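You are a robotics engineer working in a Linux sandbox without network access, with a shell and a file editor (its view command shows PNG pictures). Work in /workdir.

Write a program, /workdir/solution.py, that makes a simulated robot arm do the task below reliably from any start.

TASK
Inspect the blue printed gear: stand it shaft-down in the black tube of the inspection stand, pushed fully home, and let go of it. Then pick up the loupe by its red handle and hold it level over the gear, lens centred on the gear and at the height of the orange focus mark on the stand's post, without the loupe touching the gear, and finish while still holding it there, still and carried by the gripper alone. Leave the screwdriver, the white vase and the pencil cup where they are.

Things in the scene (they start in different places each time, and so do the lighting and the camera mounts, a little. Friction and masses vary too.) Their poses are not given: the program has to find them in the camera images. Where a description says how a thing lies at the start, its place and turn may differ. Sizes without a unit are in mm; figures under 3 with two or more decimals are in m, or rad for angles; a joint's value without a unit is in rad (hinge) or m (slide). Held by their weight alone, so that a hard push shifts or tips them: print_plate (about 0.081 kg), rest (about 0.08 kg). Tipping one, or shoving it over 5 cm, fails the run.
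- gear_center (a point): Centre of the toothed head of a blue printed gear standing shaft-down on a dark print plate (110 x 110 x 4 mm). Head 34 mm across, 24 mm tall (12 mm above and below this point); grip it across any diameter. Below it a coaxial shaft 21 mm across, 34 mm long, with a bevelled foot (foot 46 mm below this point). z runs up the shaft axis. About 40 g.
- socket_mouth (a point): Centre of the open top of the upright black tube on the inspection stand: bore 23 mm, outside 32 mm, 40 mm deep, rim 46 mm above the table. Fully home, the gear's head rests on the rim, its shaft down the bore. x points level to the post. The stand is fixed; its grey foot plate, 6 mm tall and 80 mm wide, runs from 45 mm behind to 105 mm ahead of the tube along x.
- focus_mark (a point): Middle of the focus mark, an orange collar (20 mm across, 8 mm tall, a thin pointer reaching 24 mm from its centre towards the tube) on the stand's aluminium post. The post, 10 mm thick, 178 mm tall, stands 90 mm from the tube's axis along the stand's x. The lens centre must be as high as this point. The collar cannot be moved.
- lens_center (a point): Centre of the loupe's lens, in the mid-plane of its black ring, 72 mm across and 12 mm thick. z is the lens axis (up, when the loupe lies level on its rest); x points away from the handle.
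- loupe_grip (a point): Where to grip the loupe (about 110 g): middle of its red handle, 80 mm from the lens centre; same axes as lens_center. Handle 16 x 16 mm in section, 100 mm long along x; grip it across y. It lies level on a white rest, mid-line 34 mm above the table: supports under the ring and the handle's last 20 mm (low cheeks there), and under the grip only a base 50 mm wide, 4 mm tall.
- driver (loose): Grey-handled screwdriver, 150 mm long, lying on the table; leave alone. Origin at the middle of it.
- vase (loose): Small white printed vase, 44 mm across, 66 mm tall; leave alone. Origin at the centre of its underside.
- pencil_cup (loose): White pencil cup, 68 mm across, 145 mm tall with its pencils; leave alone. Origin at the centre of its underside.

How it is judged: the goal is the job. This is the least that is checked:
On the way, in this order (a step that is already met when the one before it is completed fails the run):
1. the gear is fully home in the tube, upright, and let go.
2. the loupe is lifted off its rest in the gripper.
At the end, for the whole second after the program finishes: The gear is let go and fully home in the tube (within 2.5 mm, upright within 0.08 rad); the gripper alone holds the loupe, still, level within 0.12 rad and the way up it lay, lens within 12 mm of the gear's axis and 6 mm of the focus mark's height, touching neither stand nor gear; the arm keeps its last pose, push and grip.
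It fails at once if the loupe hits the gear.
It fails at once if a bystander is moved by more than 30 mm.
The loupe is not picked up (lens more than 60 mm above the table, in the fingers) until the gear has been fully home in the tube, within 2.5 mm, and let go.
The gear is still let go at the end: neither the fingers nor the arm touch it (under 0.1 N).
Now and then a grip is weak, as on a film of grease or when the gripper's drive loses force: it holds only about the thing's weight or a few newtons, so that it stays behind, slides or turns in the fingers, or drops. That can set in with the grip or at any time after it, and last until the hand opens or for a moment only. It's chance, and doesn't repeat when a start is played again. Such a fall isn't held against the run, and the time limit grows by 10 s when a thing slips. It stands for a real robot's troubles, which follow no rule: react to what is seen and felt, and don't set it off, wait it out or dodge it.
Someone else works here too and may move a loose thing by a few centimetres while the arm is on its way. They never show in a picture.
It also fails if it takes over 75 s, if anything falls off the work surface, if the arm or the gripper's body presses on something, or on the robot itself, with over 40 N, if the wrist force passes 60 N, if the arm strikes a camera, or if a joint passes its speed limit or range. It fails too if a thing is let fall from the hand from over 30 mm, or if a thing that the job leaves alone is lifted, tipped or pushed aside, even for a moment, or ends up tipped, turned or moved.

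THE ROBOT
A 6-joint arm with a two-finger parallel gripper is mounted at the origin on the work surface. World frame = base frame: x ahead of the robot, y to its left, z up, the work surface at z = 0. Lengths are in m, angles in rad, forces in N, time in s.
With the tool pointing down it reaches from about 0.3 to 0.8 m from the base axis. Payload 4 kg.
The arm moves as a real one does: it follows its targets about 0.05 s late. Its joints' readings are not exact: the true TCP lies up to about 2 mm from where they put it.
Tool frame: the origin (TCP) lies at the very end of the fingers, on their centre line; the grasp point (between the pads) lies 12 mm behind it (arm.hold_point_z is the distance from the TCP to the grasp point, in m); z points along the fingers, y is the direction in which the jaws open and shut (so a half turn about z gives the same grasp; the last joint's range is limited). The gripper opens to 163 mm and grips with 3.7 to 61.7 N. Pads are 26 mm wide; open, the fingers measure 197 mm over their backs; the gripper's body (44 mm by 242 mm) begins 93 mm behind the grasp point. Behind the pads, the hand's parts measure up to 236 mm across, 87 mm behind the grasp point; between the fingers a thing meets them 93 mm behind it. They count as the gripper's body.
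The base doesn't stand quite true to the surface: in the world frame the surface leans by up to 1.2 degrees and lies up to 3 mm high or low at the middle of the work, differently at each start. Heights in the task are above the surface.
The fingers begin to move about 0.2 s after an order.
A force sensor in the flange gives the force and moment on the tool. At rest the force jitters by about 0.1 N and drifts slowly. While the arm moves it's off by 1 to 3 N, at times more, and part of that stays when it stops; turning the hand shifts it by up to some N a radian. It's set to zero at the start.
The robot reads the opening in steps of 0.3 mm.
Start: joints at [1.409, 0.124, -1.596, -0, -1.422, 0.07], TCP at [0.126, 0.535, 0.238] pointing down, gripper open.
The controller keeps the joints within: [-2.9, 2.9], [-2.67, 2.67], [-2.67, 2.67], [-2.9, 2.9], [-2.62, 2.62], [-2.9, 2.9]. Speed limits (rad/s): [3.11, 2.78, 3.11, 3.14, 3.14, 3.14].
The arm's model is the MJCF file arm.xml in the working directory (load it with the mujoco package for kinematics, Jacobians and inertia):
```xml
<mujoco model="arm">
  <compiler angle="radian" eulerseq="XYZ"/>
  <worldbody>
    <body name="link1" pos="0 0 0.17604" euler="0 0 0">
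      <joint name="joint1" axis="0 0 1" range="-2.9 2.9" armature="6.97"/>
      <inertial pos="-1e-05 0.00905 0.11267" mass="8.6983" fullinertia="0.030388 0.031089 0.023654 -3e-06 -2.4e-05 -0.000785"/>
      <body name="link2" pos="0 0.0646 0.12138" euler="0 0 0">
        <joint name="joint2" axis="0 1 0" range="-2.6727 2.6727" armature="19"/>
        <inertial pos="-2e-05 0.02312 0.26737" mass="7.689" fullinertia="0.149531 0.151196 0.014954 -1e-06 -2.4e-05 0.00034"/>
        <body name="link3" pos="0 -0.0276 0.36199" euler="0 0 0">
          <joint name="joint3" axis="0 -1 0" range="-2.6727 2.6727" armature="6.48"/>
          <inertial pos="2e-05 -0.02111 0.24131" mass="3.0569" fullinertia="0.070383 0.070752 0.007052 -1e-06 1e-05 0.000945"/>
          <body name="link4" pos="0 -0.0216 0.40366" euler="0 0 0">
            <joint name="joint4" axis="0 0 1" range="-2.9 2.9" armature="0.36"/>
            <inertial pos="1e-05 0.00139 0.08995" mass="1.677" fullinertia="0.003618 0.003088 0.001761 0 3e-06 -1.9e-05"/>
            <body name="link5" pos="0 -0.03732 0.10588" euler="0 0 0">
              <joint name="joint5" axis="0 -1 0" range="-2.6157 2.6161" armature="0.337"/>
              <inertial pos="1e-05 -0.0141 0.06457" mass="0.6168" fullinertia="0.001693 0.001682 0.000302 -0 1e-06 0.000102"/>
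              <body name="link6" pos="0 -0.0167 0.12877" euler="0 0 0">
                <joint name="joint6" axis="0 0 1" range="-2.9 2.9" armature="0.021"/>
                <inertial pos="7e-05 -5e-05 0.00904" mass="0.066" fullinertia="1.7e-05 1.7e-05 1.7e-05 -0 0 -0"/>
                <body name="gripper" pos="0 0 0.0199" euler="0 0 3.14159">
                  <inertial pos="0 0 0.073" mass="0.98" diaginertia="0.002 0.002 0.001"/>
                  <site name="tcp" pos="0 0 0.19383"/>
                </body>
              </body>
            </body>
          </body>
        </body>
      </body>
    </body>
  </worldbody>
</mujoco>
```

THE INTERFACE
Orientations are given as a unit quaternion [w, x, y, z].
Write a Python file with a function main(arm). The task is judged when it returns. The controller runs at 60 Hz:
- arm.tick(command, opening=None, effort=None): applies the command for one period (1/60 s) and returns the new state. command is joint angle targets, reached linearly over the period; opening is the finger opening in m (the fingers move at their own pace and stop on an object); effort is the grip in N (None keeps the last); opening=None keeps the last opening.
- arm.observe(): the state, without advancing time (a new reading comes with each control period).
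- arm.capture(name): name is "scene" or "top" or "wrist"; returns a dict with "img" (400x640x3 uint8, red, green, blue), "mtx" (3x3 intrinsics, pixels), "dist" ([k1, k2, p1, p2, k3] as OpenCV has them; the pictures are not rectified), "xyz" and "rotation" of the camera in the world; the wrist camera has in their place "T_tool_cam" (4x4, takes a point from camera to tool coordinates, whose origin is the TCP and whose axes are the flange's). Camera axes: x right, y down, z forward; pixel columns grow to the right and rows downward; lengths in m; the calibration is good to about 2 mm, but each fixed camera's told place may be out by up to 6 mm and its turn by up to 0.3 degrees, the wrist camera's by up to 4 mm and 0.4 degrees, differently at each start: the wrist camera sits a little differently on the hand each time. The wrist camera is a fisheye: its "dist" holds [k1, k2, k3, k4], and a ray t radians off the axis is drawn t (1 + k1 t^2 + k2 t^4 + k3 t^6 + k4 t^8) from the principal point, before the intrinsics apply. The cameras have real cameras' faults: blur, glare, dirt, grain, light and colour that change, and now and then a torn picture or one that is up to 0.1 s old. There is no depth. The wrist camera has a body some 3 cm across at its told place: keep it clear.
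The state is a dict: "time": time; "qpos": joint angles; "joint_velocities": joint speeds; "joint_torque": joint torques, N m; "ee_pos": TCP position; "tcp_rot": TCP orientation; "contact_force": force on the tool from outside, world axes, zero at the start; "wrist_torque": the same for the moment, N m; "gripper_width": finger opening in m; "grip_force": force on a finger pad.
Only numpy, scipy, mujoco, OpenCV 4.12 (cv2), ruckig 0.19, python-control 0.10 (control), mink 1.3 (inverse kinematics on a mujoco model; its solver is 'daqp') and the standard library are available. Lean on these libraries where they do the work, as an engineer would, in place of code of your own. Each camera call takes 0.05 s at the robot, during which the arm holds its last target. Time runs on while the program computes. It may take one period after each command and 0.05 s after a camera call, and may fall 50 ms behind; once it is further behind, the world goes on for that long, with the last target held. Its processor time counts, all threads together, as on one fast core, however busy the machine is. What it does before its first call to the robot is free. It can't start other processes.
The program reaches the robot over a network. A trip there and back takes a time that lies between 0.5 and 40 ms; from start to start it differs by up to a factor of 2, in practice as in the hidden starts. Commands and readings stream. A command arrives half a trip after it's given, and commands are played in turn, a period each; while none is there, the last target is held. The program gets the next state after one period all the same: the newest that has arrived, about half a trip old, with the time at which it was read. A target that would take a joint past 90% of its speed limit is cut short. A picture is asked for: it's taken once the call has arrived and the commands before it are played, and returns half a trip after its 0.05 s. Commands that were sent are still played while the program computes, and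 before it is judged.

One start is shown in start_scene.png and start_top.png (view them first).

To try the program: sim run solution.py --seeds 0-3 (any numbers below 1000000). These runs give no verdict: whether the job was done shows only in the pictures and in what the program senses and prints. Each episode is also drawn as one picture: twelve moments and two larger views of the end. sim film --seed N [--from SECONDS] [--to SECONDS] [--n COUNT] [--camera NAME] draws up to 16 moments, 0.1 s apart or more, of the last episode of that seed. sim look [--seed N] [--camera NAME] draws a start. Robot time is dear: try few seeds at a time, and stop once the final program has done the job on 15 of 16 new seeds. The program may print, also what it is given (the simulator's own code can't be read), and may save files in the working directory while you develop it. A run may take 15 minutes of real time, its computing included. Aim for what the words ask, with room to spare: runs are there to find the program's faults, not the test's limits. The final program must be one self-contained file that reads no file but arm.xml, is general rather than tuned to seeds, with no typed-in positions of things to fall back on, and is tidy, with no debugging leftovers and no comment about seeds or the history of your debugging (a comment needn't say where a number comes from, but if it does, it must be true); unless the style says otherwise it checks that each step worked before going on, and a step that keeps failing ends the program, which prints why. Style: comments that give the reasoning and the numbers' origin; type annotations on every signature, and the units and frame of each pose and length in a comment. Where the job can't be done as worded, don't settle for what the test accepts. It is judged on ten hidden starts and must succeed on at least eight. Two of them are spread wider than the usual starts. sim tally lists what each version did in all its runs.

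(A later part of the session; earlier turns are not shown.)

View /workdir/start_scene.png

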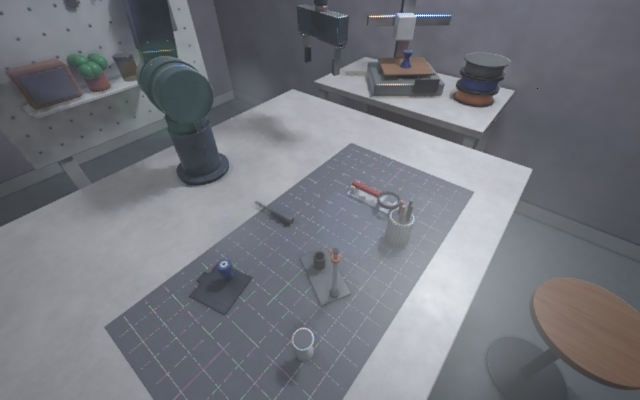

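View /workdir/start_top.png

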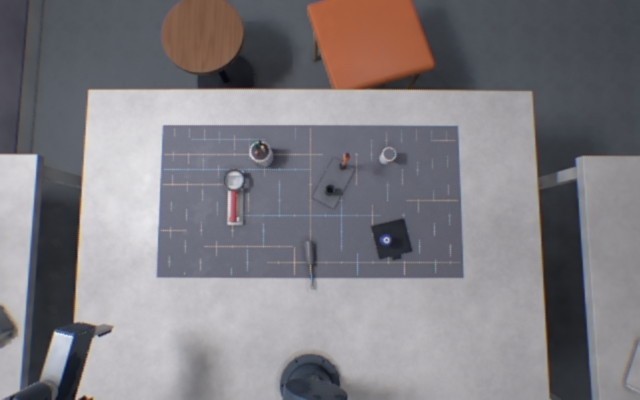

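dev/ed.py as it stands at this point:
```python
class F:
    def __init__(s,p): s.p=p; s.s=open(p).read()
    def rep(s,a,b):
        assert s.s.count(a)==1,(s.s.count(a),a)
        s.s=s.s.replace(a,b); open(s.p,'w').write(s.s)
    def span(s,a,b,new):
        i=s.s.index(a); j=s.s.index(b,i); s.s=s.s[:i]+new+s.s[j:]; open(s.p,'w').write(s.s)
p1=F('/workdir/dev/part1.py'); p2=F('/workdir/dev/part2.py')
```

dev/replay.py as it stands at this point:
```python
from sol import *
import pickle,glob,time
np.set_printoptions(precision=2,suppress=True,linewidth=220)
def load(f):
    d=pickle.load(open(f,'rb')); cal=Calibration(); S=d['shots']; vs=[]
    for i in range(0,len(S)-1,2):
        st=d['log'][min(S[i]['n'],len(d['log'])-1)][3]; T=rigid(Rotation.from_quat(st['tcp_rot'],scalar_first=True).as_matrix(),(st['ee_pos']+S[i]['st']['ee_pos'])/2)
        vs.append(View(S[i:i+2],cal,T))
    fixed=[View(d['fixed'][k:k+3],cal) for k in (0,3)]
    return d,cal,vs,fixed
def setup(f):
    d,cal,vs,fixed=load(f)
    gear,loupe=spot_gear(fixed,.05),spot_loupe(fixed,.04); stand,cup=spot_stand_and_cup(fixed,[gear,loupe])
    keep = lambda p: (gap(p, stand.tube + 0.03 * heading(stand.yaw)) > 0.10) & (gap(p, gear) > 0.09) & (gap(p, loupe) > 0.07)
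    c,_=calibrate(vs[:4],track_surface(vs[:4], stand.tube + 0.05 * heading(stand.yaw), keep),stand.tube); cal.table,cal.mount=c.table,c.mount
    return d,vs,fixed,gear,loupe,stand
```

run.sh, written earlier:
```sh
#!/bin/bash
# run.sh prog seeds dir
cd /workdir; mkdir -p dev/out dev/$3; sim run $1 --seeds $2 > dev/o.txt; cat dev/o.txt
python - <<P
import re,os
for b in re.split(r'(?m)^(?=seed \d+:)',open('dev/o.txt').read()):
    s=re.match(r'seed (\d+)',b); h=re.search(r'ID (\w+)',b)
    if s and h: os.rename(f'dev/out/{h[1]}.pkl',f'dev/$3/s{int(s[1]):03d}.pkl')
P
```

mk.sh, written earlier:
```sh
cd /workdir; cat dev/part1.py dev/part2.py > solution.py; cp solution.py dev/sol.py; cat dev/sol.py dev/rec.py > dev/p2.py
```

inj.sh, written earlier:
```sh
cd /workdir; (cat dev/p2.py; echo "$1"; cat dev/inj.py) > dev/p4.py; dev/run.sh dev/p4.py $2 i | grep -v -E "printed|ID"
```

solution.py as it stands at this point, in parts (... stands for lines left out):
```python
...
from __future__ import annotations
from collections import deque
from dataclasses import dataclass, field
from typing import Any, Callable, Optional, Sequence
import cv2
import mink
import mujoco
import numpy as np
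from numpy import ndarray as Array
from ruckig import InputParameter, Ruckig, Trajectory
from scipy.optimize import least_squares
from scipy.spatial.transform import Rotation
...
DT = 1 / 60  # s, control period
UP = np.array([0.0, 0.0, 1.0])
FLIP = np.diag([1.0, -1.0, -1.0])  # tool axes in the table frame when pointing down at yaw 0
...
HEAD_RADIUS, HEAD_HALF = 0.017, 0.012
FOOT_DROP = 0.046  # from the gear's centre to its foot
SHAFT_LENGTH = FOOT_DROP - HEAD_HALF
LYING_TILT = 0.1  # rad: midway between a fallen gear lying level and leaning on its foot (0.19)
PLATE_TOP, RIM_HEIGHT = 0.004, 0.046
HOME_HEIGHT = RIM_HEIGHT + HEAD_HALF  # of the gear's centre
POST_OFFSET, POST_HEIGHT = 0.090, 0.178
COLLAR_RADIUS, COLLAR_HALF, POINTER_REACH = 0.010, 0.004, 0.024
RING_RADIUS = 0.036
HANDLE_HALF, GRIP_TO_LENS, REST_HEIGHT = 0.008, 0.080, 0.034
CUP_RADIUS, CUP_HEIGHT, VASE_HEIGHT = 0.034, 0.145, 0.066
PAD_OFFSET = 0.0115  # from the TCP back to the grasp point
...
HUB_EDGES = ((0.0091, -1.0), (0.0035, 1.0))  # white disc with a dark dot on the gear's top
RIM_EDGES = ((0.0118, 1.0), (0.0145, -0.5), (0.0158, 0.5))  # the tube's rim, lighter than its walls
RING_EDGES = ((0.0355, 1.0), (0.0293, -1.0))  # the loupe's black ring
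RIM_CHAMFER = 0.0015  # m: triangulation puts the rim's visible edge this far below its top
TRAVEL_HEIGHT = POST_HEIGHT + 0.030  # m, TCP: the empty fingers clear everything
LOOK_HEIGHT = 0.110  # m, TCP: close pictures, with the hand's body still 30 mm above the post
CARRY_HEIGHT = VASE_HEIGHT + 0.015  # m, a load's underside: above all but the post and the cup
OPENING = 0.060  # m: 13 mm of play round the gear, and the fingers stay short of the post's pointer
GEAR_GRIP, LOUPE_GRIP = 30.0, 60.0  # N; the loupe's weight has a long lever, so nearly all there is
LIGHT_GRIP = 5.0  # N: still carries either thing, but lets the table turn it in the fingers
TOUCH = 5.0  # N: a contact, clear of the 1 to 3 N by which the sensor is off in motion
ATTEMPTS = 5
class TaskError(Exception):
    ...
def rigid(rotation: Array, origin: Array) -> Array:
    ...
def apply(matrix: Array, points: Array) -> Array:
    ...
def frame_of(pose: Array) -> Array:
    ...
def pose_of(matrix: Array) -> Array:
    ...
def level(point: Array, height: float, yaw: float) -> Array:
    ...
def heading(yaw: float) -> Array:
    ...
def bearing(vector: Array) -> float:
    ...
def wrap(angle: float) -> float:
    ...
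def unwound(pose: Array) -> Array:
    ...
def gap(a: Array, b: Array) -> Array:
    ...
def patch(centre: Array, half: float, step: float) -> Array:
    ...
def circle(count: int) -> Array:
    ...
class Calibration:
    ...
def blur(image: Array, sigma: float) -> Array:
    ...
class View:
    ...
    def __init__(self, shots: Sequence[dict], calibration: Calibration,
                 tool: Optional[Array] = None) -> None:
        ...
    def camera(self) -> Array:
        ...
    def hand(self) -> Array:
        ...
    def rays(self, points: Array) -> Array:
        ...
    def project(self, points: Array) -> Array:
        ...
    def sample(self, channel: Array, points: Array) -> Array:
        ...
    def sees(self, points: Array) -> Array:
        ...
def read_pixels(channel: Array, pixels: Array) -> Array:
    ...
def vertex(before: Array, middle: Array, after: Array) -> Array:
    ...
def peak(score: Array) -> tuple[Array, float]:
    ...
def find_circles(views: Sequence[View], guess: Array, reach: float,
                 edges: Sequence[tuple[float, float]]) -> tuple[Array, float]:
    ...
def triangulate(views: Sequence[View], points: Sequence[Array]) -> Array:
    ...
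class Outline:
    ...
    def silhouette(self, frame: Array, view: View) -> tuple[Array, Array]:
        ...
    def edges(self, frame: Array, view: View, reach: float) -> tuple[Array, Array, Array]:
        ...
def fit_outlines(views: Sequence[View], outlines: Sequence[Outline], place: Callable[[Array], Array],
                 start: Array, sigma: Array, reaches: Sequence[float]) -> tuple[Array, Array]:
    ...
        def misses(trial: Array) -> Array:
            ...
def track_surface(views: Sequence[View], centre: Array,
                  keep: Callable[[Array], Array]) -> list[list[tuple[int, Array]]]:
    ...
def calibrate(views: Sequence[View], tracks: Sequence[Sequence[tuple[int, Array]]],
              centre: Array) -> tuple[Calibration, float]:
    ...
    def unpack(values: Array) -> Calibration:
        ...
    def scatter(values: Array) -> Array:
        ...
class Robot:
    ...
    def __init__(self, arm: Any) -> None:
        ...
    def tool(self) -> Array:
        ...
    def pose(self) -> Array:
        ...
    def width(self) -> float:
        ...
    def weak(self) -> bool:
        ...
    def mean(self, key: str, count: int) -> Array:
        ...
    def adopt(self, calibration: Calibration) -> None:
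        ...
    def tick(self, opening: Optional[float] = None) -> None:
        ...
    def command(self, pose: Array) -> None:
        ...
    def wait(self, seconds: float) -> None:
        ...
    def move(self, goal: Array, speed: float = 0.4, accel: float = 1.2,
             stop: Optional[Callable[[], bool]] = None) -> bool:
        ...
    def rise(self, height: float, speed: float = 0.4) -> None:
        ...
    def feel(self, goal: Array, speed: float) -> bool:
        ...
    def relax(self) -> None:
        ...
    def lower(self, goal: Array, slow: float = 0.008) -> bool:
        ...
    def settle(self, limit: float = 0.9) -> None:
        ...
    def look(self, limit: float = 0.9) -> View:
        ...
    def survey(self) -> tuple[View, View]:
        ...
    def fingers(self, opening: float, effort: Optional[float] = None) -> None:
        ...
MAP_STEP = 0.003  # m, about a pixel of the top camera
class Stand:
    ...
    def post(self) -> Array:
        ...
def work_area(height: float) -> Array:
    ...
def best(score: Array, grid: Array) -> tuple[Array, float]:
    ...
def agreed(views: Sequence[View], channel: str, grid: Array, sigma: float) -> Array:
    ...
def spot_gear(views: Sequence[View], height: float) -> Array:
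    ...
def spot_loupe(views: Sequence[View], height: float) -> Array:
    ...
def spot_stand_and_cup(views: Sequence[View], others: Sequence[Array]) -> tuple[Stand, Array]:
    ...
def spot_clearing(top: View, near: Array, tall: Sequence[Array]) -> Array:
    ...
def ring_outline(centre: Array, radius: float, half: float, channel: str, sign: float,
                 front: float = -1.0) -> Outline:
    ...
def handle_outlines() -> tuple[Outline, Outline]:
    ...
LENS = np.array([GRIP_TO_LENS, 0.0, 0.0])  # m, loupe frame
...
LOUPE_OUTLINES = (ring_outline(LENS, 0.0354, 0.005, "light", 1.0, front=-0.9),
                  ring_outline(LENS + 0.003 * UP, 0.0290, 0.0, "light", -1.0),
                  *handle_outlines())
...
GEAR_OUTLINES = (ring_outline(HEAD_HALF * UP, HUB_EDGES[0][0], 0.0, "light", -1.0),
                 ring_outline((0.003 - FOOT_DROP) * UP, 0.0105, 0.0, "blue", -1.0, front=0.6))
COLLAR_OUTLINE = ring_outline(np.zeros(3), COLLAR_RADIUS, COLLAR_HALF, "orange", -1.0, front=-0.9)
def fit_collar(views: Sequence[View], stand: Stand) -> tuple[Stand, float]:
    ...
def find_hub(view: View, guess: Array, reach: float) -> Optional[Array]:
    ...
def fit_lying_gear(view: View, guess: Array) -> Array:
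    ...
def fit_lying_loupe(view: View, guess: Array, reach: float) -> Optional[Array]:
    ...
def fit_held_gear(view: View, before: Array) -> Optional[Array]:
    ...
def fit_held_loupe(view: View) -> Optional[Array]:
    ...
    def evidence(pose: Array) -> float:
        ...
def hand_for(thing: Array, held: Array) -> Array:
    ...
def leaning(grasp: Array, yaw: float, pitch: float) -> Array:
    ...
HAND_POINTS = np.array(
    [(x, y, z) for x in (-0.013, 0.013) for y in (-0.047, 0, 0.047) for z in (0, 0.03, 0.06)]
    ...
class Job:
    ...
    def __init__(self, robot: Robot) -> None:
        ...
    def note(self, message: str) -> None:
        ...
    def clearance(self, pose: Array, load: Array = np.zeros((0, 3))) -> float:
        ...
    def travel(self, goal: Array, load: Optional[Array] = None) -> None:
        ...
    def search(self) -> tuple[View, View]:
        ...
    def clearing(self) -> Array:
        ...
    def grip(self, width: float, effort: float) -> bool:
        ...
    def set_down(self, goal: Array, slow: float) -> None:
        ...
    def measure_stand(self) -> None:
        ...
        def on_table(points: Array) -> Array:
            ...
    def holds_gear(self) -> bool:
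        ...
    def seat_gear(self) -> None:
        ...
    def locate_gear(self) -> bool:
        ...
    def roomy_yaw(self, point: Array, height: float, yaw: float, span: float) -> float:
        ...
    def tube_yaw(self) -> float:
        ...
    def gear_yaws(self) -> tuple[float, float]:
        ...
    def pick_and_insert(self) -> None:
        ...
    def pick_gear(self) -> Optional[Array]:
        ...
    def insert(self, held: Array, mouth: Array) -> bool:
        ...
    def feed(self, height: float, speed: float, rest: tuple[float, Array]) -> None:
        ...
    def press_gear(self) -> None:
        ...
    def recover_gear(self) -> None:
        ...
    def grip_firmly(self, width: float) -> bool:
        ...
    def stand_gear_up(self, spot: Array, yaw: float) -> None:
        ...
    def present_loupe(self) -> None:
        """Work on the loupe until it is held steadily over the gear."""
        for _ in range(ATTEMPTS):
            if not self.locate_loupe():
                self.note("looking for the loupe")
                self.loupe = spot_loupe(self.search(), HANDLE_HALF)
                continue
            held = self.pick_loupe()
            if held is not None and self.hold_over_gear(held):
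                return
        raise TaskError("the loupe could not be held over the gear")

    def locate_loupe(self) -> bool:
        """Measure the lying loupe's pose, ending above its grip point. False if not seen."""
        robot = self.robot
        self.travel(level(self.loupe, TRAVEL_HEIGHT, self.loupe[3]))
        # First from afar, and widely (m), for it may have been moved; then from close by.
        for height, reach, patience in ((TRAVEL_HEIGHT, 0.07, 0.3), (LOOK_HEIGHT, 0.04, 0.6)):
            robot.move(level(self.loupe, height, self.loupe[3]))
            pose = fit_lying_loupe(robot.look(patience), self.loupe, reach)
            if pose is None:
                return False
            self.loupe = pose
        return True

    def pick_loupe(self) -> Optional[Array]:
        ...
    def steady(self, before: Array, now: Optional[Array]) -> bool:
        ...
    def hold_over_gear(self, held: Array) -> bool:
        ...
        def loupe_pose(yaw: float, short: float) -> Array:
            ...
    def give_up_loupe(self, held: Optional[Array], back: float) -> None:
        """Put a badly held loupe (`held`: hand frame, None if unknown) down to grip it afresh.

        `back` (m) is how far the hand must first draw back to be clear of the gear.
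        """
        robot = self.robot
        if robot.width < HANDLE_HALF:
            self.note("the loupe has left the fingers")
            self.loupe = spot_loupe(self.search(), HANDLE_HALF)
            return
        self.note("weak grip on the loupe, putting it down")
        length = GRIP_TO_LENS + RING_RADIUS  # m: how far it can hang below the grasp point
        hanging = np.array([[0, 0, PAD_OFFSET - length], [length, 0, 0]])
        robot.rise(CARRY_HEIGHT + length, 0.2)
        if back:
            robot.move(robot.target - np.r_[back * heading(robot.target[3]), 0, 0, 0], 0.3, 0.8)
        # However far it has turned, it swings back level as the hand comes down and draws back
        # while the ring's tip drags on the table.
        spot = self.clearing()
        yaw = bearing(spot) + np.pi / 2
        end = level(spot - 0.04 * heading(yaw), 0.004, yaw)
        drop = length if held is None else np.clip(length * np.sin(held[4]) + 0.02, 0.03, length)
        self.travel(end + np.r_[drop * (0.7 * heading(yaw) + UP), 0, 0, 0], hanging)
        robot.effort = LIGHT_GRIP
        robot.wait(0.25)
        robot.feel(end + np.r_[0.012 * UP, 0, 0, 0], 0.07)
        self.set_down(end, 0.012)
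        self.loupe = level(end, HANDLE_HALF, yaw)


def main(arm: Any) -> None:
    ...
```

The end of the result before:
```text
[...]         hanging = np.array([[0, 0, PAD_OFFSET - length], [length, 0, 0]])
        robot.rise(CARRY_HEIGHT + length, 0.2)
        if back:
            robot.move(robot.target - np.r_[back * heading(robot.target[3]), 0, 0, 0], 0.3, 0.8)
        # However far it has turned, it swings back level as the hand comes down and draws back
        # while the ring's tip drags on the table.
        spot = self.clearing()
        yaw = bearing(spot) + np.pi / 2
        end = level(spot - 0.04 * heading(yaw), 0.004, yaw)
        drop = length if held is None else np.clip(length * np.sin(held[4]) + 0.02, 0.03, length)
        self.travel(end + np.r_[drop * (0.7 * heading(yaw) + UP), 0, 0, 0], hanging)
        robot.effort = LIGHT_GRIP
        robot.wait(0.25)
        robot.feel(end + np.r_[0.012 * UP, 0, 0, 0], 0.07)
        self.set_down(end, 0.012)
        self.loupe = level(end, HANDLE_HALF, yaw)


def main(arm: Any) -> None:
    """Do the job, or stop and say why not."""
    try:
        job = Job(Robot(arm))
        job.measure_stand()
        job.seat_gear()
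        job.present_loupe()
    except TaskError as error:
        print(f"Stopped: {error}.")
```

```bash
cd /workdir/dev; python - <<'E'
from ed import *
p2.s=p2.s.replace("self.loupe = spot_loupe(self.search(), HANDLE_HALF)","self.search_loupe()")
p2.rep('''    def locate_loupe(self)''','''    def search_loupe(self) -> None:
        """Find the loupe with the fixed cameras; it may lie on the table or on its rest."""
        self.loupe = spot_loupe(self.search(), (HANDLE_HALF + REST_HEIGHT) / 2)

    def locate_loupe(self)''')
E
sh mk.sh; sh inj.sh "MODE,DELAY,TICKS,EXTRA='gopen',0.8,20,0.008" 5,12 | grep -v drawn; ./run.sh dev/p2.py 30-33 b | grep -v -E "printed|ID|drawn"
cat > t8.py <<'E'
from replay import *
tiles=[]
for f in sorted(glob.glob('b/*.pkl')):
    d,vs,fixed,gear,loupe,stand=setup(f); cal=vs[0].calibration
    c,s=find_circles(vs[1:4],stand.tube-.0015*UP,.025,RIM_EDGES); stand.tube=np.r_[c[:2],.046]; st,_=fit_collar(vs[1:4:2],stand)
    sc=View([d['fixed'][-1]],cal); top=View([d['fixed'][-2]],cal); want=np.r_[c[:2],st.focus]
    # the fixed cameras' own error is removed by where they see the collar
    res=[]
    for v,v0 in ((sc,fixed[1]),(top,fixed[0])):
        u=v.project(st.post); x,y=np.round(u).astype(int); w=np.maximum(v0.orange[y-9:y+10,x-9:x+10]-.12,0); Y,X=np.mgrid[y-9:y+10,x-9:x+10]
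        off=np.array([(w*X).sum(),(w*Y).sum()])/w.sum()-v.project(st.post-.002*heading(st.yaw))
        p=v.project(want)+off; im=cv2.resize(cv2.getRectSubPix(v.shot['img'][...,::-1].copy(),(80,80),tuple(map(float,p))),None,fx=6,fy=6,interpolation=cv2.INTER_CUBIC)
        for q in v.project(want+.0325*circle(16))+off: cv2.circle(im,tuple(np.round((q-p+40)*6-.5).astype(int)),2,(0,255,0),-1)
        res.append(im)
    tiles.append(np.vstack(res))
cv2.imwrite('m.png',np.hstack(tiles))
E
python t8.py
```

View /workdir/dev/m.png

```text
seed 5: stopped at 75.00 s: out of time (75.0 s, 0.46 s of it while the program computed)
  peaks (forces smoothed over 0.04 s; joint_speed as a share of its limit): {'wrist_N': 10.98, 'joint_speed': 0.69}
      8.0 s  stand measured, focus mark at 130.7 mm
    INJECT 18.19
     20.9 s  the gear has left the fingers
     22.8 s  looking for the gear
     62.5 s  gear home, its top at 69.4 mm
     69.3 s  weak grip on the loupe, taking it again
seed 12: ran (72.31 s, 0.45 s of it while the program computed)
  peaks (forces smoothed over 0.04 s; joint_speed as a share of its limit): {'wrist_N': 9.21, 'joint_speed': 0.69}
      7.6 s  stand measured, focus mark at 141.2 mm
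    INJECT 17.55
     18.6 s  the gear has left the fingers
     20.2 s  looking for the gear
     59.2 s  gear home, its top at 69.7 mm
     70.8 s  loupe in place, 1.2 mm and 0.003 rad off
2 run
seed 30: ran (45.76 s, 0.68 s of it while the program computed)
  peaks (forces smoothed over 0.04 s; joint_speed as a share of its limit): {'wrist_N': 12.31, 'joint_speed': 0.69}
      7.9 s  stand measured, focus mark at 127.4 mm
     16.6 s  weak grip on the gear, taking it again
     31.9 s  gear home, its top at 70.0 mm
     44.2 s  loupe in place, 1.4 mm and 0.002 rad off
seed 31: ran (40.75 s, 0.47 s of it while the program computed)
  peaks (forces smoothed over 0.04 s; joint_speed as a share of its limit): {'wrist_N': 8.52, 'joint_speed': 0.69}
      8.1 s  stand measured, focus mark at 116.2 mm
     26.8 s  gear home, its top at 69.5 mm
     39.2 s  loupe in place, 1.2 mm and 0.002 rad off
seed 32: ran (42.73 s, 0.55 s of it while the program computed)
  peaks (forces smoothed over 0.04 s; joint_speed as a share of its limit): {'wrist_N': 11.08, 'joint_speed': 0.69}
      7.5 s  stand measured, focus mark at 153.0 mm
     27.8 s  gear home, its top at 69.6 mm
     41.2 s  loupe in place, 1.7 mm and 0.004 rad off
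seed 33: ran (41.3 s, 0.59 s of it while the program computed)
  peaks (forces smoothed over 0.04 s; joint_speed as a share of its limit): {'wrist_N': 11.01, 'joint_speed': 0.69}
      8.1 s  stand measured, focus mark at 144.8 mm
     27.6 s  gear home, its top at 69.8 mm
     39.7 s  loupe in place, 1.6 mm and 0.003 rad off
4 run
```

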